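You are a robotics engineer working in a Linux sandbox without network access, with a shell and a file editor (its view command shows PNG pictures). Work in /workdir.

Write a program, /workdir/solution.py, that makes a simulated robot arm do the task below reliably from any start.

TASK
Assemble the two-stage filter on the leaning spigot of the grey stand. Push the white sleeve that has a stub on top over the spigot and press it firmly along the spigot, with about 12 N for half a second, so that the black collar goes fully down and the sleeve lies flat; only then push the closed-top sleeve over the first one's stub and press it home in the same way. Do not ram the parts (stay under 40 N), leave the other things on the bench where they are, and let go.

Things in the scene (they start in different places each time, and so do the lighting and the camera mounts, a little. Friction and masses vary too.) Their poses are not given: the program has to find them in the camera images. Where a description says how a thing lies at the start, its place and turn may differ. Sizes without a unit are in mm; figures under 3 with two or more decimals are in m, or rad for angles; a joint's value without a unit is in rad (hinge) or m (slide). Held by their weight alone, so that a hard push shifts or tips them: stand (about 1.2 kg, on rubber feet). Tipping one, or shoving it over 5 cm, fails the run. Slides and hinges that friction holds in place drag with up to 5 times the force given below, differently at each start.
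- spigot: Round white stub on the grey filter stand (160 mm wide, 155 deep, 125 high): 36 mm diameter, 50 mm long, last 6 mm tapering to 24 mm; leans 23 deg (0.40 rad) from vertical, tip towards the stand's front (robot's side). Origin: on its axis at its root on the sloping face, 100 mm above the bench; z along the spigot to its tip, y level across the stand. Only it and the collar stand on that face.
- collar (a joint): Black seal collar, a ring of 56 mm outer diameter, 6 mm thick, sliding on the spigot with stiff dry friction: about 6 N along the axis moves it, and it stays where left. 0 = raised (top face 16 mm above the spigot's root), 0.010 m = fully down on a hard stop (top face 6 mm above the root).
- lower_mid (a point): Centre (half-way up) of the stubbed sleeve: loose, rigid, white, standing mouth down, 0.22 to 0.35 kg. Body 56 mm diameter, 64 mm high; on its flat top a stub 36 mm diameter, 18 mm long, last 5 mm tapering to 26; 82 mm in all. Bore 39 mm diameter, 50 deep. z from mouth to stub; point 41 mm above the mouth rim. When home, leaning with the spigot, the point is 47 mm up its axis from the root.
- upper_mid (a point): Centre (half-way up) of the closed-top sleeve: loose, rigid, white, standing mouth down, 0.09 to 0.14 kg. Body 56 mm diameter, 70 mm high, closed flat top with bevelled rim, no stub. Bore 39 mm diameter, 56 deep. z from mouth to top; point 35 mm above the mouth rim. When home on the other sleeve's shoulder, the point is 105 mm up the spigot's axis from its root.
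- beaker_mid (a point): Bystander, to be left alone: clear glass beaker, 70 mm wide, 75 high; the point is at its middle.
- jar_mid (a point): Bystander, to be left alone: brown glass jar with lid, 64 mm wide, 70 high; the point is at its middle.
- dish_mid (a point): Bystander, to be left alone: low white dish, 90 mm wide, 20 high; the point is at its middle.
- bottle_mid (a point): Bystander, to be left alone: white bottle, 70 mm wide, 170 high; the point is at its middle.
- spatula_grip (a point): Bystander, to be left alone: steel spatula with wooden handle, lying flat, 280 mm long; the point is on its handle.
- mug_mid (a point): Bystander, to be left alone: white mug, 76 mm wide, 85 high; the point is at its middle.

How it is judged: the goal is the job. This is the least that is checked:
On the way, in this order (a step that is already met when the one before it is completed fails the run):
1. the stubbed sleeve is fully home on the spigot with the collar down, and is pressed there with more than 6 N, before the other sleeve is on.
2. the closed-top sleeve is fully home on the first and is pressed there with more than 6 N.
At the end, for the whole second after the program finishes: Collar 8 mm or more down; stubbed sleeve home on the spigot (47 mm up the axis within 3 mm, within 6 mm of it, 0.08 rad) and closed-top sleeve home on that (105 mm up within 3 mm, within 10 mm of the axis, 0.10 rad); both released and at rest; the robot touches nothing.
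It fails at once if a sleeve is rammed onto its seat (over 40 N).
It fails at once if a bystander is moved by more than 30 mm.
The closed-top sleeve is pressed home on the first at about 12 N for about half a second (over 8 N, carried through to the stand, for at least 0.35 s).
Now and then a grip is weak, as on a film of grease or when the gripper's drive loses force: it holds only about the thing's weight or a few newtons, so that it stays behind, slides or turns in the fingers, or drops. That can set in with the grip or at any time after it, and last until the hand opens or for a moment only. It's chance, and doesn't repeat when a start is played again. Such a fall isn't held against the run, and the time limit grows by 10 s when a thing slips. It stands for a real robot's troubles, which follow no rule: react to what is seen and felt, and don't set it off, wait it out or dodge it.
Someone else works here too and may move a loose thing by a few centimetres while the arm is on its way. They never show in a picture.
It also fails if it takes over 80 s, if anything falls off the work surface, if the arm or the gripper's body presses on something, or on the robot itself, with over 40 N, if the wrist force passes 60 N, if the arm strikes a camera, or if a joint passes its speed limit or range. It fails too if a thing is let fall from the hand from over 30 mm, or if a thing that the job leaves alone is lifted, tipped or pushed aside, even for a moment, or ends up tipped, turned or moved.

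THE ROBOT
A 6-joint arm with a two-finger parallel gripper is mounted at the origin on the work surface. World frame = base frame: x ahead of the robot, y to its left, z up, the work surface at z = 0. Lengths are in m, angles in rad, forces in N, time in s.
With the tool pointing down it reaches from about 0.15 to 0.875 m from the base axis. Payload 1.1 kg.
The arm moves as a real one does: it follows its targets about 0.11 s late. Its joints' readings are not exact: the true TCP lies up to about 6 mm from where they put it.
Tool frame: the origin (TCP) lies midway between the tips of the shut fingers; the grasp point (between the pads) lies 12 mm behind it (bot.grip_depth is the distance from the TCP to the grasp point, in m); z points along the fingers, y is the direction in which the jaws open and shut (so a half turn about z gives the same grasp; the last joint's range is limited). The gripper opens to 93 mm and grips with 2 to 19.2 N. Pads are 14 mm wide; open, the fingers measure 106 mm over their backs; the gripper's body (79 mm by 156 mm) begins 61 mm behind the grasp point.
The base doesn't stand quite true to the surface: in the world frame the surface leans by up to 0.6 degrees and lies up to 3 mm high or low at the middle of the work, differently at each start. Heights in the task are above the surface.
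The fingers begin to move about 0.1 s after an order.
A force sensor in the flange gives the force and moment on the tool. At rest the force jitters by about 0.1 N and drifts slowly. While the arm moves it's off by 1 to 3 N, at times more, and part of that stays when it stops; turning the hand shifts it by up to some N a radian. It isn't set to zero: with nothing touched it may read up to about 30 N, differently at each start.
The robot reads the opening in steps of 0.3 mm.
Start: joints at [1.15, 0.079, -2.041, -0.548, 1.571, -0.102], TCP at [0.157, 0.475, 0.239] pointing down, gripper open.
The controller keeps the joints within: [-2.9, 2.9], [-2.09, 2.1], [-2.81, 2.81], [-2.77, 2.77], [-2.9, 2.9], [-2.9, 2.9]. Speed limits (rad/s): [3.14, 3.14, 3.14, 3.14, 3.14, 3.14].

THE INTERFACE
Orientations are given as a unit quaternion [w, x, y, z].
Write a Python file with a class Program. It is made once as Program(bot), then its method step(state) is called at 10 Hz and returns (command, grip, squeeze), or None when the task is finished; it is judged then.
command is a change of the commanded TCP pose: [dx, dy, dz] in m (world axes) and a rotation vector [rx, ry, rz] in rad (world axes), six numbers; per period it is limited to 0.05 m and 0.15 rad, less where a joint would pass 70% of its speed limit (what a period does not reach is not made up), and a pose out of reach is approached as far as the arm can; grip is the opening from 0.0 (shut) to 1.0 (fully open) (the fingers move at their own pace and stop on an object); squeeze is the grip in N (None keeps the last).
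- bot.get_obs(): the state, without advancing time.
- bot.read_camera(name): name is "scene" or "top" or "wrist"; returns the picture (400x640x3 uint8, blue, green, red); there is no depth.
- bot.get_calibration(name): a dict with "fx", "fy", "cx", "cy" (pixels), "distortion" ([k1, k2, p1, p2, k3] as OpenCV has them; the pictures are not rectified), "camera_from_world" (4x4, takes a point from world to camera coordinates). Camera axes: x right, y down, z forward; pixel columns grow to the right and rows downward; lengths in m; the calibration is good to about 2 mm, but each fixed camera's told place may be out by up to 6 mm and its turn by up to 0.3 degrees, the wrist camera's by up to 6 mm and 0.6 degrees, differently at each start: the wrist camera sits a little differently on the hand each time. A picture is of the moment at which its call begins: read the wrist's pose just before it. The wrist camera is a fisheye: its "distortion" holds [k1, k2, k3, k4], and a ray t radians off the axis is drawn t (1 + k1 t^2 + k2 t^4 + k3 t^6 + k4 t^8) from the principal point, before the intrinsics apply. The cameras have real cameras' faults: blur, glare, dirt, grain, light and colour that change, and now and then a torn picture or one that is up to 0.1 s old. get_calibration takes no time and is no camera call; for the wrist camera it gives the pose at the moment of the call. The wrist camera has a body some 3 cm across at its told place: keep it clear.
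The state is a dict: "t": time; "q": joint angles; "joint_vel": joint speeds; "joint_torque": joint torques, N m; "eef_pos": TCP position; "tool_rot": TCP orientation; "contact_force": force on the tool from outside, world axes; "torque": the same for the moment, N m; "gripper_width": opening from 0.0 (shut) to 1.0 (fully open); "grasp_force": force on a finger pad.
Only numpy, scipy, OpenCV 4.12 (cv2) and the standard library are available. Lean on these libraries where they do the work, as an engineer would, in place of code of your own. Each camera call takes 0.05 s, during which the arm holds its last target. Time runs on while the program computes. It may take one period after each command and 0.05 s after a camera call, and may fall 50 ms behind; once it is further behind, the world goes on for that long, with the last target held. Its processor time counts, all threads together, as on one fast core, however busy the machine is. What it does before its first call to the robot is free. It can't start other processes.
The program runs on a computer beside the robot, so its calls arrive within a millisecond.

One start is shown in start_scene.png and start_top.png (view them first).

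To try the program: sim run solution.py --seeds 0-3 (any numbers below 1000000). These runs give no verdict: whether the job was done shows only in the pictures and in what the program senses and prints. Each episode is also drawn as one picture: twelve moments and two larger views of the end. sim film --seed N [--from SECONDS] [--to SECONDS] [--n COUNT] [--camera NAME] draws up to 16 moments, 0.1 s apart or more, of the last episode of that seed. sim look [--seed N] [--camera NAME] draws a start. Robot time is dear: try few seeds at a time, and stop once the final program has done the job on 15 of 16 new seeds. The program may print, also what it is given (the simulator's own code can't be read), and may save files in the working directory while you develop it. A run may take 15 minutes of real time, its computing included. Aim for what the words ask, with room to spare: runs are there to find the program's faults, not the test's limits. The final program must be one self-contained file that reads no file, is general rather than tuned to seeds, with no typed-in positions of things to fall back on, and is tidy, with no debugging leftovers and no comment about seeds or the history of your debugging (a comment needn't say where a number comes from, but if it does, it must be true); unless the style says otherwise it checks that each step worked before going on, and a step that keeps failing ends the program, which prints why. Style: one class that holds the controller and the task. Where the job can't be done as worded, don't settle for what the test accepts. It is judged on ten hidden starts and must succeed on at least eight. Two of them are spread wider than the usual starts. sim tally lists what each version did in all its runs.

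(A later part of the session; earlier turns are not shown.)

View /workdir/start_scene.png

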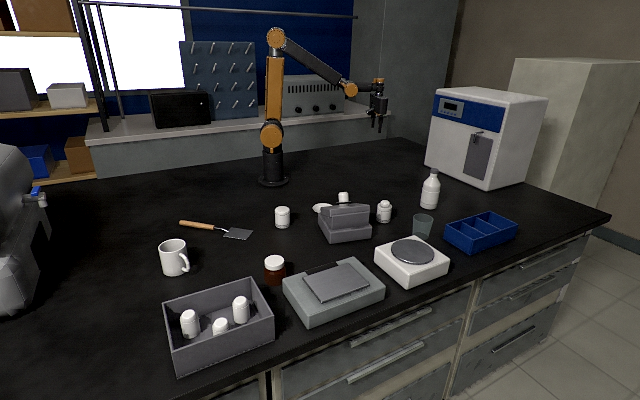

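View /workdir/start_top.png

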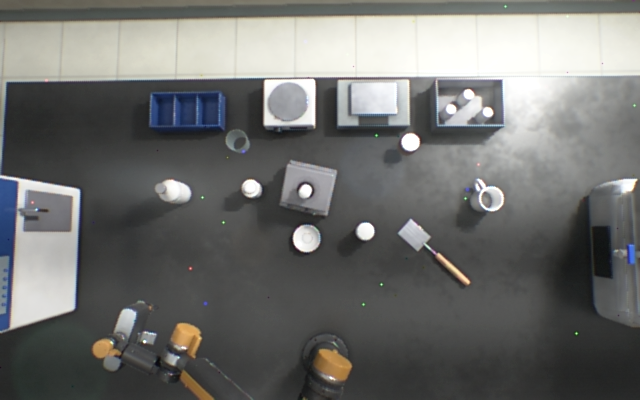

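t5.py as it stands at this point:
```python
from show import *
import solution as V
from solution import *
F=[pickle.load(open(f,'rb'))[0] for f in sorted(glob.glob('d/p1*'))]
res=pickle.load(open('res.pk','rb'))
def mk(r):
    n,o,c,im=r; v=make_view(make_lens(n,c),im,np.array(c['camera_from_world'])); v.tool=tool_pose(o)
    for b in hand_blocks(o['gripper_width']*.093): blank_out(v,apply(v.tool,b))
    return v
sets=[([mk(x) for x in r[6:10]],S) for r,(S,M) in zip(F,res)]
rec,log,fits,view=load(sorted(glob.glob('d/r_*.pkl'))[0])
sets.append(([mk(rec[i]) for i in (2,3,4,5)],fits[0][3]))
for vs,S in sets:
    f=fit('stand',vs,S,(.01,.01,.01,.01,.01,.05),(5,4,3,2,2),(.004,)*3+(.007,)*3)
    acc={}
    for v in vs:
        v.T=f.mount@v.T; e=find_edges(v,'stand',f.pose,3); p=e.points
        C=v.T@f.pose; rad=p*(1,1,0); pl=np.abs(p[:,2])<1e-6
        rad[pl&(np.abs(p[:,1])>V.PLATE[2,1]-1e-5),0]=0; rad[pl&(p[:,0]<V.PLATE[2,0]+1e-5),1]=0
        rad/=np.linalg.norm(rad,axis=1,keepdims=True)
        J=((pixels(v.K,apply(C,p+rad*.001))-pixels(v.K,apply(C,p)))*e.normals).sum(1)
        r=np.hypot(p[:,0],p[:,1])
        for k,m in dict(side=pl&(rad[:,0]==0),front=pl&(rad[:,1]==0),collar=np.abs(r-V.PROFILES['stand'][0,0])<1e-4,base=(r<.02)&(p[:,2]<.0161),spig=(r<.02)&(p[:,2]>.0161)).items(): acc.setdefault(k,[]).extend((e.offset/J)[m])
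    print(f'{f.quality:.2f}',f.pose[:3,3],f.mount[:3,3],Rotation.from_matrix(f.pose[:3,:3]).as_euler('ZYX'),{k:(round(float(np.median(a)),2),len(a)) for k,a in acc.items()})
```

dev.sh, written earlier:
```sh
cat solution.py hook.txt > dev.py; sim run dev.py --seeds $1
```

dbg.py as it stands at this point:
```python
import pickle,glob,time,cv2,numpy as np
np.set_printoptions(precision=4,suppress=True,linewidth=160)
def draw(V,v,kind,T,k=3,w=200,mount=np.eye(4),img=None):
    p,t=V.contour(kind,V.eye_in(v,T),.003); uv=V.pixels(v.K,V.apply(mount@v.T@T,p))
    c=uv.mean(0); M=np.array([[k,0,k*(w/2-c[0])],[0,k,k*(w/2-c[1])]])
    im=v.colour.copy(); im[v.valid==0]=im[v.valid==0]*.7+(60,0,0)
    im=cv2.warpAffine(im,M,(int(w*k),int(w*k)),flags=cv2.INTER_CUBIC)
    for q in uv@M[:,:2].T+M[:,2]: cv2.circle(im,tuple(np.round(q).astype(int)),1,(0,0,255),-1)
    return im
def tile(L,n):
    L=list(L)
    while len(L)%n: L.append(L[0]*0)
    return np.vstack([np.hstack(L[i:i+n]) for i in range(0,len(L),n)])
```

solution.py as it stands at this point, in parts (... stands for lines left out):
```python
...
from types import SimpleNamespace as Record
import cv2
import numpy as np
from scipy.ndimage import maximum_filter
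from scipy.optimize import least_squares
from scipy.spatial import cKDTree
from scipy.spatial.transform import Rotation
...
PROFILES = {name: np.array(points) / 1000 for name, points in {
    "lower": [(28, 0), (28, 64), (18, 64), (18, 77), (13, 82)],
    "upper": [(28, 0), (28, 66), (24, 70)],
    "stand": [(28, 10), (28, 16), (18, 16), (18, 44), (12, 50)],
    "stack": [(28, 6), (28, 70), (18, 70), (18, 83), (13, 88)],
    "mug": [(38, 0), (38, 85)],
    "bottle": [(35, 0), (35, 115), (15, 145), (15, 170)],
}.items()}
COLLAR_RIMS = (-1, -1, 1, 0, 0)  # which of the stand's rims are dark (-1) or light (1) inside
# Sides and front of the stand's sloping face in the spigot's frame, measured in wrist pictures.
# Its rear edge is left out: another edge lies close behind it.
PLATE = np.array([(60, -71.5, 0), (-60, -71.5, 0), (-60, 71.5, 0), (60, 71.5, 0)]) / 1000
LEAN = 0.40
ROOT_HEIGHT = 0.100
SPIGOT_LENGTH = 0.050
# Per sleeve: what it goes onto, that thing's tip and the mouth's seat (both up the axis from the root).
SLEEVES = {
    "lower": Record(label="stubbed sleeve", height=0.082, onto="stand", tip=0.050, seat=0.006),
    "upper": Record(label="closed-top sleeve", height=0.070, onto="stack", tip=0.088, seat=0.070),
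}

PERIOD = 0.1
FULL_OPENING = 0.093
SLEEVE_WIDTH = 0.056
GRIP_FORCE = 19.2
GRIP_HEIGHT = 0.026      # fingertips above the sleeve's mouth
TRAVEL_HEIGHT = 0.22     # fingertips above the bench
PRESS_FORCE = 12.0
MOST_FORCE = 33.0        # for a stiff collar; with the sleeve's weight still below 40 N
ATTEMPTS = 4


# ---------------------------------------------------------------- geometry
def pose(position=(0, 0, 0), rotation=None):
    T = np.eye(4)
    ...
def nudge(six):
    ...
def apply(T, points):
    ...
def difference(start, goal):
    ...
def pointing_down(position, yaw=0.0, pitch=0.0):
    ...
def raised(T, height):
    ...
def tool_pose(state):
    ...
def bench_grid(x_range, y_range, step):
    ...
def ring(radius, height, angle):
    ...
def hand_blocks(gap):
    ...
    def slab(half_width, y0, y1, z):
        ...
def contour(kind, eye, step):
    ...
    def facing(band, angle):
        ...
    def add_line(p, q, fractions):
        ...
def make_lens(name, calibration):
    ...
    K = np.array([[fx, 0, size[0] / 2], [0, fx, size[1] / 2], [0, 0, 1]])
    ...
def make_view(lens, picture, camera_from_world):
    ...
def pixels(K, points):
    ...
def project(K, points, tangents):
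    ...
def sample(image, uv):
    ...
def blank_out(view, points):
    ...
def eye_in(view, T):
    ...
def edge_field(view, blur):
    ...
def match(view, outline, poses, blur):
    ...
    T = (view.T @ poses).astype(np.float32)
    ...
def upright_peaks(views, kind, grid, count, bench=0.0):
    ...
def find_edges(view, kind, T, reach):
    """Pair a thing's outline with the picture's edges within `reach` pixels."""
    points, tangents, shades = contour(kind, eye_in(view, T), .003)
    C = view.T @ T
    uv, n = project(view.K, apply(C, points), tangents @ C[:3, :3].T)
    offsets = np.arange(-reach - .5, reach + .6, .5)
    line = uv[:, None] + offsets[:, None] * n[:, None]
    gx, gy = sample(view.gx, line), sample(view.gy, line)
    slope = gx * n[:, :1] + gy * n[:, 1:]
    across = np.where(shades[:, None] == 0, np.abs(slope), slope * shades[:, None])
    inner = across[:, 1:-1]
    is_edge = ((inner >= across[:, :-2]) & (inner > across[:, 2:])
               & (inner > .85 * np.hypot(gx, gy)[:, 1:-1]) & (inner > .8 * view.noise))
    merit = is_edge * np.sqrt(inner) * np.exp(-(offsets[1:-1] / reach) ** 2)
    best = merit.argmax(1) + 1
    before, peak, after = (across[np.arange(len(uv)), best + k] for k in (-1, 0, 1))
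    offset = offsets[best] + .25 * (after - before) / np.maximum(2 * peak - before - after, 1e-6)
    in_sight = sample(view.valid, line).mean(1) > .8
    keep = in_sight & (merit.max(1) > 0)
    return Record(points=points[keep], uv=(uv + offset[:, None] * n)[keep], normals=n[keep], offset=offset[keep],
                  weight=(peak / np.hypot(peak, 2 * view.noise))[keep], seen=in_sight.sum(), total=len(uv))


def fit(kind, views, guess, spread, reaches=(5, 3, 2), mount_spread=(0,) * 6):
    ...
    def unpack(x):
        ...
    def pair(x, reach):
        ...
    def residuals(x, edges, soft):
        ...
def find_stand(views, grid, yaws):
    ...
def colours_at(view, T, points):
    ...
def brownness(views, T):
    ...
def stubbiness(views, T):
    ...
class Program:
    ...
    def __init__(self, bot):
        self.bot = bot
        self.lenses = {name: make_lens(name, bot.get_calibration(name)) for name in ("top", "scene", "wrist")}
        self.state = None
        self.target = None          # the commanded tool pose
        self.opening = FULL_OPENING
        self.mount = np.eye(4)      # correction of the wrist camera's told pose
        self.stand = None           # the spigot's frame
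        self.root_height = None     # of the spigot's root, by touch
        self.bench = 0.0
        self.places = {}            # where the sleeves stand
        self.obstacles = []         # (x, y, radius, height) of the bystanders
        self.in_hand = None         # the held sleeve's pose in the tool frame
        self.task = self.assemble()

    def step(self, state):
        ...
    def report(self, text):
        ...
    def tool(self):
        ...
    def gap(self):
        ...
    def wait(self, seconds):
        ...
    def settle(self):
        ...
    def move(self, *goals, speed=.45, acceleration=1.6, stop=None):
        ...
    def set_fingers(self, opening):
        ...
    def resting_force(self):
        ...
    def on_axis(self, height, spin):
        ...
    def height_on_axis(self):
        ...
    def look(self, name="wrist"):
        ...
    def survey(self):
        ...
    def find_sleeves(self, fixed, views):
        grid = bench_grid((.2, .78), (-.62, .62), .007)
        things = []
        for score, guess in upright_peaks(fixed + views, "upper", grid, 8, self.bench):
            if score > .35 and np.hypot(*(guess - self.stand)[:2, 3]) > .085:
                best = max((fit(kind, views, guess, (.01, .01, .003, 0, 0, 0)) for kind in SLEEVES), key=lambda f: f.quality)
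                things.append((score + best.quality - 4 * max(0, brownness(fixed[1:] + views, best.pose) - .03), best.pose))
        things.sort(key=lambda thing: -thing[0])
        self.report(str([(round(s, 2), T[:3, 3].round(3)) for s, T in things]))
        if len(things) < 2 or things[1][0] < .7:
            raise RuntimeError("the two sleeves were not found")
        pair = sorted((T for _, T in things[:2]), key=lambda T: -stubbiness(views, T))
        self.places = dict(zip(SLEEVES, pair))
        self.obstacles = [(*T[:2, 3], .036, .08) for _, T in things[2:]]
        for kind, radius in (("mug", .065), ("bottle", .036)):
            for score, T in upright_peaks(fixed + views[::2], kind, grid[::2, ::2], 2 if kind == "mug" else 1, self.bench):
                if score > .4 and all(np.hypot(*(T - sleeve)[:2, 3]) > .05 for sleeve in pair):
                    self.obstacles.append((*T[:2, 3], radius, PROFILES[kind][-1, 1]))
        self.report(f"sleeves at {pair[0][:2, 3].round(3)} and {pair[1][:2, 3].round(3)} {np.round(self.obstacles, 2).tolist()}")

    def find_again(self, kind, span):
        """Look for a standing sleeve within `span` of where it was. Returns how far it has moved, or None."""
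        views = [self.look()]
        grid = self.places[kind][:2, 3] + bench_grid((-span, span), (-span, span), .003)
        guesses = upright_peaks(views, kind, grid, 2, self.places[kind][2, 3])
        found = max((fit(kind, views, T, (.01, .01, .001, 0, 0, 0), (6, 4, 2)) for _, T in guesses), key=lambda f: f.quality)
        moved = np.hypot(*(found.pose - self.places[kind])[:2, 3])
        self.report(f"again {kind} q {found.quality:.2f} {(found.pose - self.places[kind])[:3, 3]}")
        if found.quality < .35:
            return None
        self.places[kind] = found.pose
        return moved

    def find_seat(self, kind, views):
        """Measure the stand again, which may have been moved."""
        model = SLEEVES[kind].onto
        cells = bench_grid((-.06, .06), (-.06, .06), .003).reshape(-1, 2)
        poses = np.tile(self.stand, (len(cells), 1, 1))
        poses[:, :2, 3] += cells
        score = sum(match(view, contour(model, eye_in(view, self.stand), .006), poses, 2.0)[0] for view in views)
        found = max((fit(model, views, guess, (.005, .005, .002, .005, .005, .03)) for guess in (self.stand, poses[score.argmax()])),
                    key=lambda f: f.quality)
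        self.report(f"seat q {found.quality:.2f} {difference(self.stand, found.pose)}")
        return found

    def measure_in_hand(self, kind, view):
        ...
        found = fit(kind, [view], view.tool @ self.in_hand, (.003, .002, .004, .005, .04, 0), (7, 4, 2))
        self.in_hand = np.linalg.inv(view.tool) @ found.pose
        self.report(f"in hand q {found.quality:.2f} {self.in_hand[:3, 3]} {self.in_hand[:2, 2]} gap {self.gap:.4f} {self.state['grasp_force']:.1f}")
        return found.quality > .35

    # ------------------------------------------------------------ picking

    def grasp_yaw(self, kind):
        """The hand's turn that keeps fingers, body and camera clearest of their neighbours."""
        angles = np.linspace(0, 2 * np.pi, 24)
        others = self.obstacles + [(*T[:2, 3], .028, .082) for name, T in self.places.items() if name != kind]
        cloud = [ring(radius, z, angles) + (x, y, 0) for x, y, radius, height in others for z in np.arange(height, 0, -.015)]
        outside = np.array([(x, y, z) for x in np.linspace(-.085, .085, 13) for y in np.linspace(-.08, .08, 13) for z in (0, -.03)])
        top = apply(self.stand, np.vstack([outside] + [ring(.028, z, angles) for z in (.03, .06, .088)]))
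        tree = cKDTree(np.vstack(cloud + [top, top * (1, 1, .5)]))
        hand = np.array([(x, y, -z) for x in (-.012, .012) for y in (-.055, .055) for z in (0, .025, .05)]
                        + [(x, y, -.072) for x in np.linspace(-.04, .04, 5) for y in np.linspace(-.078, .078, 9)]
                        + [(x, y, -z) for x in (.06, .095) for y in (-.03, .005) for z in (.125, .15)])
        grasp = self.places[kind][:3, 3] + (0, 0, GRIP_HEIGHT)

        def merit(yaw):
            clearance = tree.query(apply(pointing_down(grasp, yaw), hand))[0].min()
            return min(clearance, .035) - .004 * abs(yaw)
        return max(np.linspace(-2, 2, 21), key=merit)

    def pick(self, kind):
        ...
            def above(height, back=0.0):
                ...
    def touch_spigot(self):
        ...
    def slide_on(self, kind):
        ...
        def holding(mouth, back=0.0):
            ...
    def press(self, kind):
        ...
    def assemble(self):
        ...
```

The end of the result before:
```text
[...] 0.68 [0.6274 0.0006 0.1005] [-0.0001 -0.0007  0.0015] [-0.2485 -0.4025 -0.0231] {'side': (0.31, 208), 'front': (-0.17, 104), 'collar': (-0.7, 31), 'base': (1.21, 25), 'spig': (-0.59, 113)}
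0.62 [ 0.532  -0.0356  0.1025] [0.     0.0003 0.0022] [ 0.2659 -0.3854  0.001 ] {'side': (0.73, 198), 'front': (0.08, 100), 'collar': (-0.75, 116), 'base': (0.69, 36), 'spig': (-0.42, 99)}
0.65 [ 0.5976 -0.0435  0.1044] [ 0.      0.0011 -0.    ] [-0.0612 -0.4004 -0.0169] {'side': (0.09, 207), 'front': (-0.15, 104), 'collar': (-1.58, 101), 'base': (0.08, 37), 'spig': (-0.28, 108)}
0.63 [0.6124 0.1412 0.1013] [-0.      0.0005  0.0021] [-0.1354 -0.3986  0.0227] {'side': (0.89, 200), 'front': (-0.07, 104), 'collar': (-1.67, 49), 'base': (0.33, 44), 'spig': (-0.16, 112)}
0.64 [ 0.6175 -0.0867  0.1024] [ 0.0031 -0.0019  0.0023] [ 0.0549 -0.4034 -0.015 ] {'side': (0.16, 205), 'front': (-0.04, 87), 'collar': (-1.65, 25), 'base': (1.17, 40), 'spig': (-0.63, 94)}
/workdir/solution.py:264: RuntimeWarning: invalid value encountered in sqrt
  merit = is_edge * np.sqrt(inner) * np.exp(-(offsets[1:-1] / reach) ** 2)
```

```bash
cd /workdir; sed -i 's/merit = is_edge \* np.sqrt(inner)/merit = np.sqrt(is_edge * inner)/' solution.py; sed -i 's/p,t=V.contour(kind,V.eye_in(v,T),.003)/p=V.contour(kind,V.eye_in(v,T),.003)[0]/' dbg.py
cat >> t5.py <<'E'
    v=vs[3]; im=draw(V,v,'stand',f.pose,5,110); e=find_edges(v,'stand',f.pose,3)
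    c=pixels(v.K,apply(v.T@f.pose,contour('stand',eye_in(v,f.pose),.003)[0])).mean(0)
    for q in (e.uv-c+55)*5: cv2.circle(im,tuple(q.round().astype(int)),2,(0,200,0),-1)
    globals().setdefault('out',[]).append(im)
cv2.imwrite('m.png',tile(out[1:],3))
E
python3 t5.py
```

View /workdir/m.png

```text
0.80 [ 0.6193 -0.0873  0.1027] [-0.      0.0008  0.0024] [ 0.0564 -0.4181 -0.0082] {'side': (0.05, 208), 'front': (-0.17, 104), 'collar': (-0.92, 194), 'base': (0.74, 67), 'spig': (-0.46, 104)}
0.78 [0.5756 0.0645 0.1008] [-0.0001  0.0016  0.0034] [-0.2514 -0.4086  0.0083] {'side': (-0.29, 208), 'front': (-0.09, 104), 'collar': (-0.83, 187), 'base': (0.43, 66), 'spig': (-0.55, 109)}
0.77 [0.6275 0.0006 0.1008] [-0.0001 -0.0005  0.002 ] [-0.2483 -0.4025 -0.0235] {'side': (0.35, 208), 'front': (-0.13, 104), 'collar': (-1.31, 202), 'base': (0.72, 57), 'spig': (-0.54, 113)}
0.65 [ 0.5322 -0.0356  0.1025] [0.     0.0004 0.0023] [ 0.2656 -0.3856  0.0003] {'side': (0.85, 201), 'front': (0.11, 100), 'collar': (-0.69, 167), 'base': (0.33, 68), 'spig': (-0.37, 98)}
0.70 [ 0.5977 -0.0435  0.1046] [0.     0.0011 0.0001] [-0.0612 -0.4004 -0.0169] {'side': (0.06, 207), 'front': (-0.16, 104), 'collar': (-0.55, 200), 'base': (-0.06, 62), 'spig': (-0.24, 108)}
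0.66 [0.6123 0.1414 0.0992] [-0.     -0.0001  0.0015] [-0.1347 -0.3972  0.0199] {'side': (1.05, 201), 'front': (-0.12, 104), 'collar': (-1.66, 193), 'base': (0.3, 67), 'spig': (-0.29, 111)}
0.72 [ 0.618  -0.0869  0.1017] [ 0.0031 -0.0011  0.0021] [ 0.0547 -0.4031 -0.0152] {'side': (0.24, 205), 'front': (-0.17, 86), 'collar': (-0.87, 197), 'base': (0.7, 64), 'spig': (-0.54, 93)}
```

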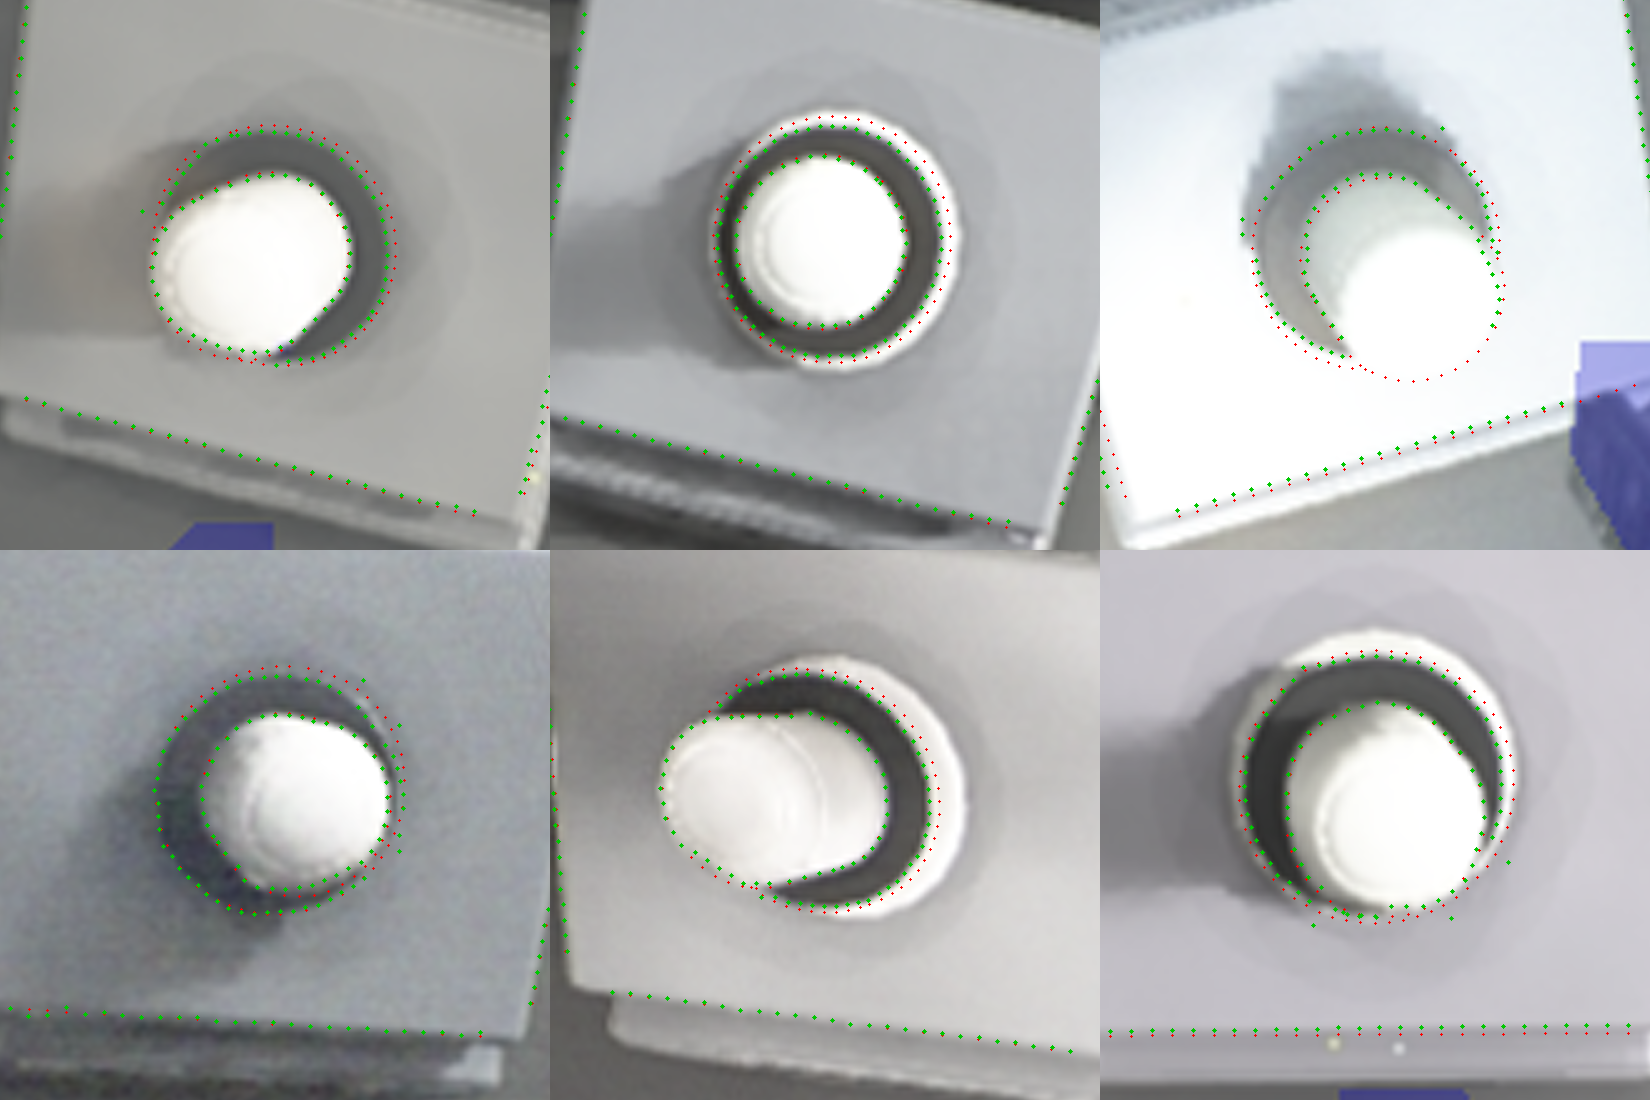

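```bash
cd /workdir; python3 - <<'E'
s=open('solution.py').read()
s=s.replace('''    in_sight = sample(view.valid, line)''','''    offset += BLEED * np.sign(slope[np.arange(len(uv)), best])
    in_sight = sample(view.valid, line)''')
s=s.replace("LEAN = 0.40\n","BLEED = 0.4              # pixels by which light areas spread into dark ones\nLEAN = 0.40\n")
a=s.index("    def find_seat(")
s=s[:a]+'''    def find_seat(self, kind, view, depth_spread=0.0):
        """Measure the stand again, in case it has been moved. Returns whether it was seen."""
        model = SLEEVES[kind].onto
        spread = (.005, .005, depth_spread, .005, .005, .03)
        found = fit(model, [view], self.stand, spread)
        cells = bench_grid((-.06, .06), (-.06, .06), .003).reshape(-1, 2)
        poses = np.tile(self.stand, (len(cells), 1, 1))
        poses[:, :2, 3] += cells
        best = match(view, contour(model, eye_in(view, self.stand), .006), poses, 2.0)[0].argmax()
        if np.hypot(*cells[best]) > .008:
            moved = fit(model, [view], poses[best], spread)
            if moved.quality > found.quality + .1:
                found = moved
        self.report(f"seat q {found.quality:.2f} {difference(self.stand, found.pose)}")
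        if found.quality > .35:
            self.stand = found.pose
        return found.quality > .35

    def measure_in_hand(self, kind, view):
        """Measure where the sleeve sits in the fingers. Returns False if it is not seen there."""
        if self.gap < SLEEVE_WIDTH - .012:
            return False
        spread = (.003, .002, .004, .005, .04, 0)
        found = fit(kind, [view], view.tool @ self.in_hand, spread, (6, 4, 2))
        if found.quality < .6:
            # it may have slid along its axis, or turned about the line between the pads
            guesses = []
            for pitch in np.arange(-1.2, 1.21, .1):
                turned = view.tool @ pose((0, 0, -self.bot.grip_depth), Rotation.from_euler("YX", [pitch, np.pi]))
                poses = np.array([turned @ pose((x, 0, -z)) for x in np.arange(-.009, .01, .003) for z in np.arange(.014, .08, .003)])
                score = match(view, contour(kind, eye_in(view, poses[len(poses) // 2]), .005), poses, 2.0)[0]
                guesses.append((score.max(), poses[score.argmax()]))
            guesses.sort(key=lambda guess: -guess[0])
            other = max((fit(kind, [view], T, spread, (6, 4, 2)) for _, T in guesses[:2]), key=lambda f: f.quality)
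            if other.quality > found.quality + .08:
                found = other
        T = np.linalg.inv(view.tool) @ found.pose
        self.report(f"in hand q {found.quality:.2f} {T[:3, 3]} {T[:2, 2]} gap {self.gap:.4f} {self.state['grasp_force']:.1f}")
        if found.quality > .35:
            self.in_hand = T
        return found.quality > .35

    # ------------------------------------------------------------ picking

'''+s[s.index("    def grasp_yaw("):s.index("    def pick(")]+'''    def reach_around(self, kind):
        """Bring the open fingers around a standing sleeve, following it if it has been moved."""
        self.opening = FULL_OPENING

        def above(height):
            return pointing_down(self.places[kind][:3, 3] + (0, 0, height), yaw)
        yaw = self.grasp_yaw(kind)
        for _ in range(ATTEMPTS):
            hover = above(HOVER_HEIGHT)
            if np.hypot(*(hover - self.target)[:2, 3]) > .06:
                yield from self.move(raised(self.target, TRAVEL_HEIGHT), raised(hover, TRAVEL_HEIGHT), hover)
            else:
                yield from self.move(raised(self.target, hover[2, 3]), hover)
            moved = self.find_again(kind, .07)
            if moved is None:
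                return False
            if moved > .015:
                yaw = self.grasp_yaw(kind)
                continue
            zero = self.state["contact_force"]
            if (yield from self.move(above(.10), above(GRIP_HEIGHT), speed=.12,
                                     stop=lambda: np.linalg.norm(self.state["contact_force"] - zero) > 8)):
                moved = self.find_again(kind, .03)
                if moved is not None and moved < .012:
                    if moved > .002:
                        yield from self.move(above(GRIP_HEIGHT))
                    return True
        return False

    def pick(self, kind):
        """Grasp a sleeve and lift it off the bench. Returns whether it came along."""
        if not (yield from self.reach_around(kind)):
            return False
        yield from self.set_fingers(0)
        grasp = self.target.copy()
        self.in_hand = pointing_down((0, 0, GRIP_HEIGHT))
        if self.measure_in_hand(kind, self.look()):
            before = self.in_hand[2, 3]
            yield from self.move(pose((0, 0, .015)) @ grasp, acceleration=.6)
            if self.measure_in_hand(kind, self.look()) and self.in_hand[2, 3] - before < .004:
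                return True
            self.report("the sleeve slipped at lift-off")
            yield from self.move(pose((0, 0, max(0, self.in_hand[2, 3] - before))) @ grasp)
        yield from self.set_fingers(FULL_OPENING)
        return False

    # ------------------------------------------------------------ fitting and pressing

    def touch_spigot(self):
        """Feel the spigot's tip: this gives its height, and so the camera's true offset along the tool."""
        self.opening = 0
        yield from self.move(self.on_axis(SPIGOT_LENGTH + .05, 0) @ pose((-.035, 0, 0)))
        if not self.find_seat("lower", self.look(), depth_spread=.003):
            raise RuntimeError("the spigot is not where the stand was seen")
        yield from self.move(self.on_axis(SPIGOT_LENGTH + .011, 0))
        zero = yield from self.resting_force()
        axis = self.stand[:3, 2]
        while (self.state["contact_force"] - zero) @ axis < 3:
            if self.height_on_axis() < SPIGOT_LENGTH - .018:
                raise RuntimeError("the fingers did not meet the spigot's tip")
            yield np.r_[-axis * .001, 0, 0, 0]
        yield np.zeros(6)
        error = self.height_on_axis() - SPIGOT_LENGTH
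        self.report(f"felt {error*1000:.1f} {(self.state['contact_force'] - zero) @ axis:.1f}")
        camera_from_world = self.mount @ self.bot.get_calibration("wrist")["camera_from_world"]
        self.mount = pose(-error * camera_from_world[:3, :3] @ axis) @ self.mount
        self.stand = pose(error * axis) @ self.stand
        self.bench += error
        self.places = {kind: pose((0, 0, error)) @ T for kind, T in self.places.items()}

    def holding(self, mouth, back=0.0):
        """The tool pose that holds the sleeve along the spigot's axis, its mouth this far up."""
        return self.stand @ pose((-back, 0, mouth)) @ np.linalg.inv(self.in_hand)

    def mouth_height(self):
        return (np.linalg.inv(self.stand) @ self.tool @ self.in_hand)[2, 3]

    def dropped(self):
        return self.gap < SLEEVE_WIDTH - .012

    def line_up(self, kind):
        """Carry the held sleeve to just above its seat. Returns False if it was lost on the way."""
        sleeve = SLEEVES[kind]
        outlook = self.holding(sleeve.tip + .03, .04)
        height = outlook[2, 3] + .01
        if not (yield from self.move(raised(self.target, height), raised(outlook, height), outlook,
                                     speed=.35, acceleration=1.2, stop=self.dropped)):
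            return False
        for _ in range(ATTEMPTS):
            view = self.look()
            if self.measure_in_hand(kind, view):
                angles = np.linspace(0, 2 * np.pi, 16)
                blank_out(view, apply(view.tool @ self.in_hand, np.vstack([ring(.031, z, angles) for z in (-.002, sleeve.height)])))
                if self.find_seat(kind, view):
                    break
            if self.dropped():
                return False
            yield from self.wait(.1)
        else:
            raise RuntimeError(f"cannot see the {sleeve.label} and its seat")
        for _ in range(ATTEMPTS):
            before = self.in_hand
            if not (yield from self.move(self.holding(sleeve.tip + .02), self.holding(sleeve.tip + .008),
                                         acceleration=1.0, stop=self.dropped)):
                return False
            self.measure_in_hand(kind, self.look())
            shift = difference(before, self.in_hand)
            if np.linalg.norm(shift[:2]) < .002 and np.linalg.norm(shift[3:]) < .04:
                break
        return not self.dropped()

    def slide_on(self, kind):
        """Slide the sleeve down the axis, giving way sideways. Returns whether it is well on."""
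        sleeve = SLEEVES[kind]
        zero = yield from self.resting_force()
        R = self.stand[:3, :3]
        blocked = 0
        for _ in range(70):
            force = R.T @ (self.state["contact_force"] - zero)
            left = self.mouth_height() - sleeve.seat
            self.report(f"slide {(np.linalg.inv(self.stand) @ self.tool @ self.in_hand)[:3, 3] * 1000} {force} {self.gap:.4f} {self.state['grasp_force']:.1f}")
            rest = .010 if kind == "lower" else 0.0     # the collar is still raised
            blocked = blocked + 1 if force[2] > 5 else 0
            if self.dropped() or left < rest - .004 or blocked > (0 if left < rest + .005 else 12):
                break
            sideways = np.sign(force[:2]) * np.maximum(np.abs(force[:2]) - .8, 0) * .0001
            pace = .0025 if rest + .007 < left < sleeve.tip - sleeve.seat - .010 else .0012
            forward = np.clip(pace * (1 - (force[2] - 1) / 8), -.0005, pace)
            yield np.r_[R @ np.r_[np.clip(sideways, -.0007, .0007), -forward], 0, 0, 0]
        self.measure_in_hand(kind, self.look())
        self.report(f"mouth {self.mouth_height()*1000:.1f} {force}")
        return self.dropped() or self.mouth_height() < sleeve.tip - .011

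    def press(self, kind):
        """Let go, then press the sleeve home with the shut fingertips. Returns whether it is home."""
        sleeve = SLEEVES[kind]
        top = sleeve.seat + sleeve.height
        proud = np.clip(self.mouth_height() - sleeve.seat, .010 if kind == "lower" else 0, .035)
        yield from self.set_fingers(.082)
        yield from self.move(pose(self.stand[:3, 2] * (top + proud + .01 - self.height_on_axis())) @ self.target,
                             self.on_axis(top + proud + .01, 0))
        yield from self.set_fingers(0)
        zero = yield from self.resting_force()
        axis = self.stand[:3, 2]
        goal, steady = PRESS_FORCE, []
        for _ in range(80):
            force = (self.state["contact_force"] - zero) @ axis
            left = self.height_on_axis() - top
            self.report(f"press {left*1000:.2f} {force:.2f} {goal:.1f}")
            if left < -.008:
                break
            if left > .003:
                # the collar is still on its way: stay a little above its drag
                goal = float(np.clip(force + 6, PRESS_FORCE, MOST_FORCE if kind == "lower" else 20))
            steady = steady + [left] if force > goal - 1.5 else []
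            if len(steady) >= 6 and np.ptp(steady[-6:]) < .0003:
                break
            yield np.r_[-axis * np.clip((goal - force) * .00008, -.001, .001), 0, 0, 0]
        self.report(f"pressed the {sleeve.label} with {force:.0f} N, {left * 1000:+.1f} mm from home")
        yield from self.move(self.on_axis(top + .03, 0))
        return abs(left) < .003 and len(steady) >= 6

    def assemble(self):
        yield from self.survey()
        yield from self.touch_spigot()
        yield from self.move(self.on_axis(SPIGOT_LENGTH + .03, 0))
        for kind, sleeve in SLEEVES.items():
            for _ in range(ATTEMPTS):
                if (yield from self.pick(kind)):
                    break
            if not (yield from self.line_up(kind)):
                yield from self.wait(1)
                self.look(), self.look("top"), self.look("scene")
                raise RuntimeError("dropped")
            if not (yield from self.slide_on(kind)):
                raise RuntimeError("not on")
            if not (yield from self.press(kind)):
                raise RuntimeError("not home")
            del self.places[kind]
'''
s=s.replace("TRAVEL_HEIGHT = 0.22 ","HOVER_HEIGHT = 0.125     # fingertips above the bench, for a close look at a sleeve\nTRAVEL_HEIGHT = 0.22 ")
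s=s.replace("        self.root_height = None     # of the spigot's root, by touch\n","")
s=s.replace("found = max((fit(kind, views, T, (.01, .01, .001, 0, 0, 0), (6, 4, 2))","found = max((fit(kind, views, T, (.01, .01, .002, 0, 0, 0), (6, 4, 2))")
s=s.replace('''        self.report(str([(round(s, 2), T[:3, 3].round(3)) for s, T in things]))''','''        self.report(str([(round(float(s), 2), T[:2, 3].round(2).tolist()) for s, T in things]))''').replace(" {np.round(self.obstacles, 2).tolist()}"," {stubbiness(views,pair[0]):.2f} {stubbiness(views,pair[1]):.2f}")
open('solution.py','w').write(s)
E
python3 t5.py; sh dev.sh 10-13
```

```text
0.83 [ 0.6188 -0.0874  0.1008] [-0.      0.0009  0.0021] [ 0.0574 -0.4215 -0.0064] {'side': (-0.21, 208), 'front': (-0.5, 104), 'collar': (-0.44, 197), 'base': (0.1, 66), 'spig': (-0.7, 103)}
0.83 [0.5747 0.0656 0.1004] [-0.0003  0.0017  0.0036] [-0.2499 -0.4172  0.0041] {'side': (-0.46, 208), 'front': (-0.32, 104), 'collar': (-0.43, 188), 'base': (-0.02, 67), 'spig': (-1.07, 106)}
0.85 [0.6281 0.0015 0.099 ] [-0.0003 -0.0004  0.0025] [-0.2458 -0.4067 -0.0244] {'side': (0.35, 208), 'front': (-0.37, 104), 'collar': (-0.92, 204), 'base': (-0.02, 57), 'spig': (-0.65, 113)}
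0.71 [ 0.5322 -0.0351  0.1017] [-0.0001  0.0002  0.0024] [ 0.2668 -0.3885 -0.0001] {'side': (0.78, 207), 'front': (0.04, 99), 'collar': (-0.16, 169), 'base': (-0.33, 68), 'spig': (-0.64, 97)}
0.69 [ 0.5973 -0.0436  0.1036] [0.     0.0016 0.0004] [-0.0602 -0.4052 -0.0157] {'side': (-0.26, 207), 'front': (-0.46, 104), 'collar': (0.01, 200), 'base': (-0.42, 61), 'spig': (-0.7, 107)}
0.81 [0.6118 0.1412 0.0986] [-0.     -0.0003  0.0017] [-0.1353 -0.4035  0.0143] {'side': (0.79, 202), 'front': (-0.26, 104), 'collar': (-1.04, 193), 'base': (-0.3, 67), 'spig': (-0.78, 112)}
0.80 [ 0.6203 -0.0873  0.0993] [0.0019 0.0005 0.0024] [ 0.0532 -0.4069 -0.0101] {'side': (0.3, 205), 'front': (-0.65, 87), 'collar': (-0.21, 194), 'base': (-0.03, 65), 'spig': (-0.64, 91)}
seed 10: ran (42.98 s, 1.27 s of it while the program computed)
  peaks (forces smoothed over 0.04 s; joint_speed as a share of its limit): {'wrist_N': 18.53, 'joint_speed': 0.43}
  printed:
      4.3 s  stand at [ 0.59  -0.048  0.099], match 0.90 mount [-0.0019  0.0021  0.0051]
      4.3 s  [(1.45, [0.51, 0.14]), (1.39, [0.46, -0.21]), (1.05, [0.55, 0.49]), (0.93, [0.71, 0.31]), (0.74, [0.57, -0.54]), (0.69, [0.56, -0.48]), (0.46, [0.68, -0.3])]
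      4.3 s  sleeves at [ 0.455 -0.205] and [0.508 0.139] 0.09 -0.04
      6.8 s  seat q 0.77 [ 0.0003 -0.0009 -0.0003 -0.0021 -0.0009 -0.0032]
      9.5 s  felt -3.3 8.9
     11.8 s  again lower q 0.72 [-0.0029 -0.0001 -0.0016]
     13.2 s  again lower q 0.82 [ 0.0007 -0.0001  0.0021]
     13.7 s  in hand q 0.86 [-0.0005 -0.0012  0.0248] [0.0211 0.0008] gap 0.0553 18.9
     14.3 s  in hand q 0.91 [-0.0002 -0.0014  0.0245] [0.0224 0.002 ] gap 0.0553 18.9
     16.2 s  in hand q 0.74 [-0.0004 -0.0013  0.0267] [0.0289 0.0041] gap 0.0553 19.0
     16.2 s  seat q 0.82 [-0.     -0.     -0.     -0.0036  0.0009  0.0022]
     17.0 s  in hand q 0.67 [-0.0007 -0.0014  0.0272] [0.0322 0.0055] gap 0.0553 19.0
     20.5 s  in hand q 0.62 [-0.0011 -0.0013  0.0264] [0.035  0.0059] gap 0.0553 19.0
     20.5 s  mouth 11.9 [-0.8773 -0.9494  0.52  ]
     26.6 s  pressed the stubbed sleeve with 17 N, -0.2 mm from home
     28.8 s  again upper q 0.78 [ 0.001  -0.0006 -0.0019]
     30.3 s  again upper q 0.83 [-0.0008 -0.      0.0001]
     30.7 s  in hand q 0.94 [-0.0016 -0.0012  0.0265] [0.0137 0.0002] gap 0.0562 19.2
     31.4 s  in hand q 0.94 [-0.0014 -0.0012  0.0259] [0.0263 0.0005] gap 0.0562 19.2
     33.3 s  in hand q 0.79 [-0.0014 -0.0012  0.0259] [0.0369 0.0009] gap 0.0562 19.2
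     33.3 s  seat q 0.68 [-0.     -0.0003  0.     -0.0055  0.0022  0.0064]
     34.2 s  in hand q 0.82 [-0.0017 -0.0012  0.026 ] [0.045  0.0013] gap 0.0562 19.2
     36.9 s  in hand q 0.85 [-0.0025 -0.0009  0.0265] [0.0533 0.0014] gap 0.0562 19.2
     36.9 s  mouth 66.5 [-0.8297  0.0894  5.0701]
     41.1 s  pressed the closed-top sleeve with 13 N, -0.2 mm from home
    d/r_23856.913_0.000
seed 11: ran (44.35 s, 1.35 s of it while the program computed)
  peaks (forces smoothed over 0.04 s; joint_speed as a share of its limit): {'wrist_N': 13.13, 'joint_speed': 0.56}
  printed:
      4.3 s  stand at [ 0.531 -0.097  0.098], match 0.81 mount [0.0019 0.0031 0.0046]
      4.3 s  [(1.44, [0.49, 0.26]), (1.36, [0.41, -0.23]), (0.93, [0.69, 0.26]), (0.85, [0.53, 0.44]), (0.66, [0.47, -0.48]), (0.12, [0.69, -0.27])]
      4.3 s  sleeves at [0.487 0.261] and [ 0.414 -0.23 ] 0.17 -0.23
      6.8 s  seat q 0.74 [ 0.0006  0.0011 -0.0016 -0.0032 -0.0017 -0.0034]
      9.5 s  felt -4.4 10.1
     12.1 s  again lower q 0.64 [-0.0004  0.0012 -0.0017]
     13.6 s  again lower q 0.78 [0.0004 0.0009 0.0014]
     14.0 s  in hand q 0.58 [ 0.0004 -0.0002  0.0248] [-0.0058 -0.0018] gap 0.0547 19.2
     14.7 s  in hand q 0.61 [ 0.0007 -0.0003  0.0245] [-0.0044 -0.0036] gap 0.0547 19.2
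     17.0 s  in hand q 0.69 [ 0.0003 -0.0004  0.0261] [ 0.017  -0.0046] gap 0.0547 19.2
     17.0 s  seat q 0.71 [ 0.0006 -0.0001  0.0002 -0.0022  0.0004 -0.0031]
     17.9 s  in hand q 0.58 [ 0.0003 -0.0003  0.0254] [ 0.0154 -0.0059] gap 0.0547 19.2
     21.4 s  in hand q 0.73 [ 0.0018 -0.0008  0.0232] [ 0.0021 -0.0052] gap 0.0547 19.2
     21.4 s  mouth 13.7 [-0.173   0.2405  2.8063]
     27.0 s  pressed the stubbed sleeve with 13 N, -0.2 mm from home
     29.4 s  again upper q 0.72 [ 0.001  -0.0005 -0.003 ]
     30.9 s  again upper q 0.53 [-0.0025 -0.0013 -0.0011]
     31.7 s  in hand q 0.72 [ 0.0018 -0.0005  0.0251] [ 0.0028 -0.0008] gap 0.0564 19.2
     32.4 s  in hand q 0.81 [ 0.0022 -0.0004  0.0249] [-0.0015 -0.0018] gap 0.0564 19.2
     34.6 s  in hand q 0.70 [ 0.0022 -0.0004  0.025 ] [ 0.0072 -0.0016] gap 0.0564 19.2
     34.6 s  seat q 0.65 [ 0.0008 -0.0006  0.0004 -0.0068  0.0016  0.0048]
     35.5 s  in hand q 0.79 [ 0.0019 -0.0003  0.0252] [ 0.0112 -0.0018] gap 0.0564 19.2
     38.4 s  in hand q 0.81 [ 0.0014 -0.0005  0.0251] [ 0.0266 -0.0017] gap 0.0564 19.2
     38.4 s  mouth 65.4 [-0.7011 -0.1988  4.6797]
     42.5 s  pressed the closed-top sleeve with 13 N, -0.2 mm from home
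    d/r_23856.875_0.000
seed 12: ran (44.66 s, 1.26 s of it while the program computed)
  peaks (forces smoothed over 0.04 s; joint_speed as a share of its limit): {'wrist_N': 17.7, 'joint_speed': 0.37}
  printed:
      4.3 s  stand at [ 0.534 -0.004  0.101], match 0.84 mount [-0.0003 -0.0013 -0.0009]
      4.3 s  [(1.49, [0.47, 0.25]), (1.45, [0.57, -0.21]), (1.03, [0.66, 0.29]), (0.75, [0.64, 0.54]), (0.7, [0.54, -0.51]), (0.31, [0.7, -0.31])]
      4.3 s  sleeves at [ 0.568 -0.21 ] and [0.47  0.252] 0.13 -0.09
      6.8 s  seat q 0.72 [-0.0005 -0.0002  0.0025 -0.0023 -0.0003 -0.0023]
      9.8 s  felt -6.3 11.0
     12.2 s  again lower q 0.63 [ 0.0006  0.0006 -0.0009]
     13.6 s  again lower q 0.45 [-0.0032  0.0002 -0.0007]
     14.5 s  in hand q 0.67 [-0.0005  0.0009  0.0263] [ 0.0237 -0.0002] gap 0.0559 18.8
     15.1 s  in hand q 0.68 [-0.0003  0.0007  0.0255] [ 0.0359 -0.0009] gap 0.0559 18.8
     17.2 s  in hand q 0.64 [-0.0006  0.0005  0.0248] [ 0.0533 -0.0015] gap 0.0559 18.9
     17.2 s  seat q 0.71 [-0.     -0.     -0.     -0.0031 -0.0002 -0.0017]
     18.0 s  in hand q 0.76 [-0.0008  0.0003  0.0246] [ 0.067  -0.0018] gap 0.0559 18.9
     21.8 s  in hand q 0.73 [-0.0016  0.0005  0.0255] [ 0.0967 -0.002 ] gap 0.0559 19.0
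     21.8 s  mouth 10.5 [-1.0734 -0.426   0.1887]
     27.9 s  pressed the stubbed sleeve with 17 N, -0.1 mm from home
     30.2 s  again upper q 0.75 [-0.0008 -0.0007 -0.0026]
     31.7 s  again upper q 0.53 [-0.003  -0.0006 -0.0013]
     32.5 s  in hand q 0.64 [-0.0016  0.0012  0.0275] [0.0175 0.0003] gap 0.0545 19.1
     33.2 s  in hand q 0.68 [-0.0021  0.0013  0.0278] [0.0197 0.0002] gap 0.0545 19.1
     35.3 s  in hand q 0.87 [-0.0025  0.0013  0.0279] [0.0252 0.0004] gap 0.0545 19.1
     35.3 s  seat q 0.70 [-0.003   0.0003 -0.0013 -0.0027  0.0012  0.0011]
     36.2 s  in hand q 0.75 [-0.0025  0.0012  0.0277] [0.0296 0.0006] gap 0.0545 19.1
     38.3 s  in hand q 0.69 [-0.0039  0.0012  0.028 ] [0.038  0.0009] gap 0.0545 19.0
     38.3 s  mouth 74.6 [-3.1519 -0.5009  5.1021]
     42.8 s  pressed the closed-top sleeve with 14 N, -0.3 mm from home
    d/r_23856.989_0.000
seed 13: ran (46.21 s, 1.26 s of it while the program computed)
  peaks (forces smoothed over 0.04 s; joint_speed as a share of its limit): {'wrist_N': 18.87, 'joint_speed': 0.36}; upsets: ['lower_stage was moved 32 mm at 6.1 s']
  printed:
      4.3 s  stand at [0.617 0.025 0.099], match 0.88 mount [ 0.0011 -0.0003  0.0008]
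      4.3 s  [(1.54, [0.45, 0.41]), (1.42, [0.54, -0.16]), (1.02, [0.66, 0.31]), (0.92, [0.58, 0.5]), (0.55, [0.49, -0.55]), (0.52, [0.67, -0.28])]
      4.3 s  sleeves at [ 0.541 -0.163] and [0.448 0.408] 0.21 -0.14
      6.9 s  seat q 0.80 [-0.0006 -0.0001  0.0013 -0.0011 -0.0014 -0.0019]
      9.8 s  felt -6.5 11.0
     12.1 s  again lower q 0.67 [-0.0194 -0.0279 -0.0018]
     12.9 s  again lower q 0.67 [ 0.0012  0.0011 -0.0004]
     14.3 s  again lower q 0.79 [ 0.0004 -0.0001  0.003 ]
     14.8 s  in hand q 0.67 [-0.0004  0.0007  0.025 ] [0.0042 0.0007] gap 0.0562 19.2
     15.4 s  in hand q 0.73 [0.0005 0.001  0.0229] [0.0092 0.0009] gap 0.0562 19.2
     17.4 s  in hand q 0.61 [0.0004 0.0014 0.0228] [0.0118 0.0013] gap 0.0562 19.2
     17.4 s  seat q 0.75 [-0.0003  0.0001 -0.0001 -0.0022 -0.0002  0.0001]
     18.2 s  in hand q 0.52 [0.0005 0.001  0.0224] [0.0188 0.0007] gap 0.0562 19.2
     21.7 s  in hand q 0.52 [-0.0005  0.001   0.024 ] [ 0.0422 -0.0001] gap 0.0562 19.2
     21.7 s  mouth 10.4 [-4.5241 -1.4177 11.7082]
     28.3 s  pressed the stubbed sleeve with 19 N, -1.2 mm from home
     31.0 s  again upper q 0.80 [-0.0015 -0.0046 -0.0025]
     32.4 s  again upper q 0.40 [-0.0051 -0.0012 -0.0005]
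     33.3 s  in hand q 0.77 [-0.0005  0.0014  0.0276] [0.0178 0.0003] gap 0.0547 19.2
     33.9 s  in hand q 0.77 [-0.0006  0.0016  0.0276] [0.0187 0.0004] gap 0.0547 19.2
     36.5 s  in hand q 0.65 [-0.0007  0.0022  0.0276] [0.0203 0.0009] gap 0.0547 19.2
     36.5 s  seat q 0.63 [ 0.0033 -0.0002  0.0014  0.0007  0.0005 -0.0036]
     37.3 s  in hand q 0.68 [-0.0006  0.0022  0.0277] [0.0184 0.0011] gap 0.0547 19.2
     39.7 s  in hand q 0.65 [-0.0013  0.0022  0.0283] [0.0199 0.0013] gap 0.0547 19.6
     39.7 s  mouth 74.3 [-4.8397 -1.8678  9.3365]
     44.3 s  pressed the closed-top sleeve with 12 N, -1.2 mm from home
    d/r_23856.917_0.000
seed 10 drawn, picture: /workdir/pics/film_12_10.png
seed 11 drawn, picture: /workdir/pics/film_12_11.png
seed 12 drawn, picture: /workdir/pics/film_12_12.png
seed 13 drawn, picture: /workdir/pics/film_12_13.png
4 run
```

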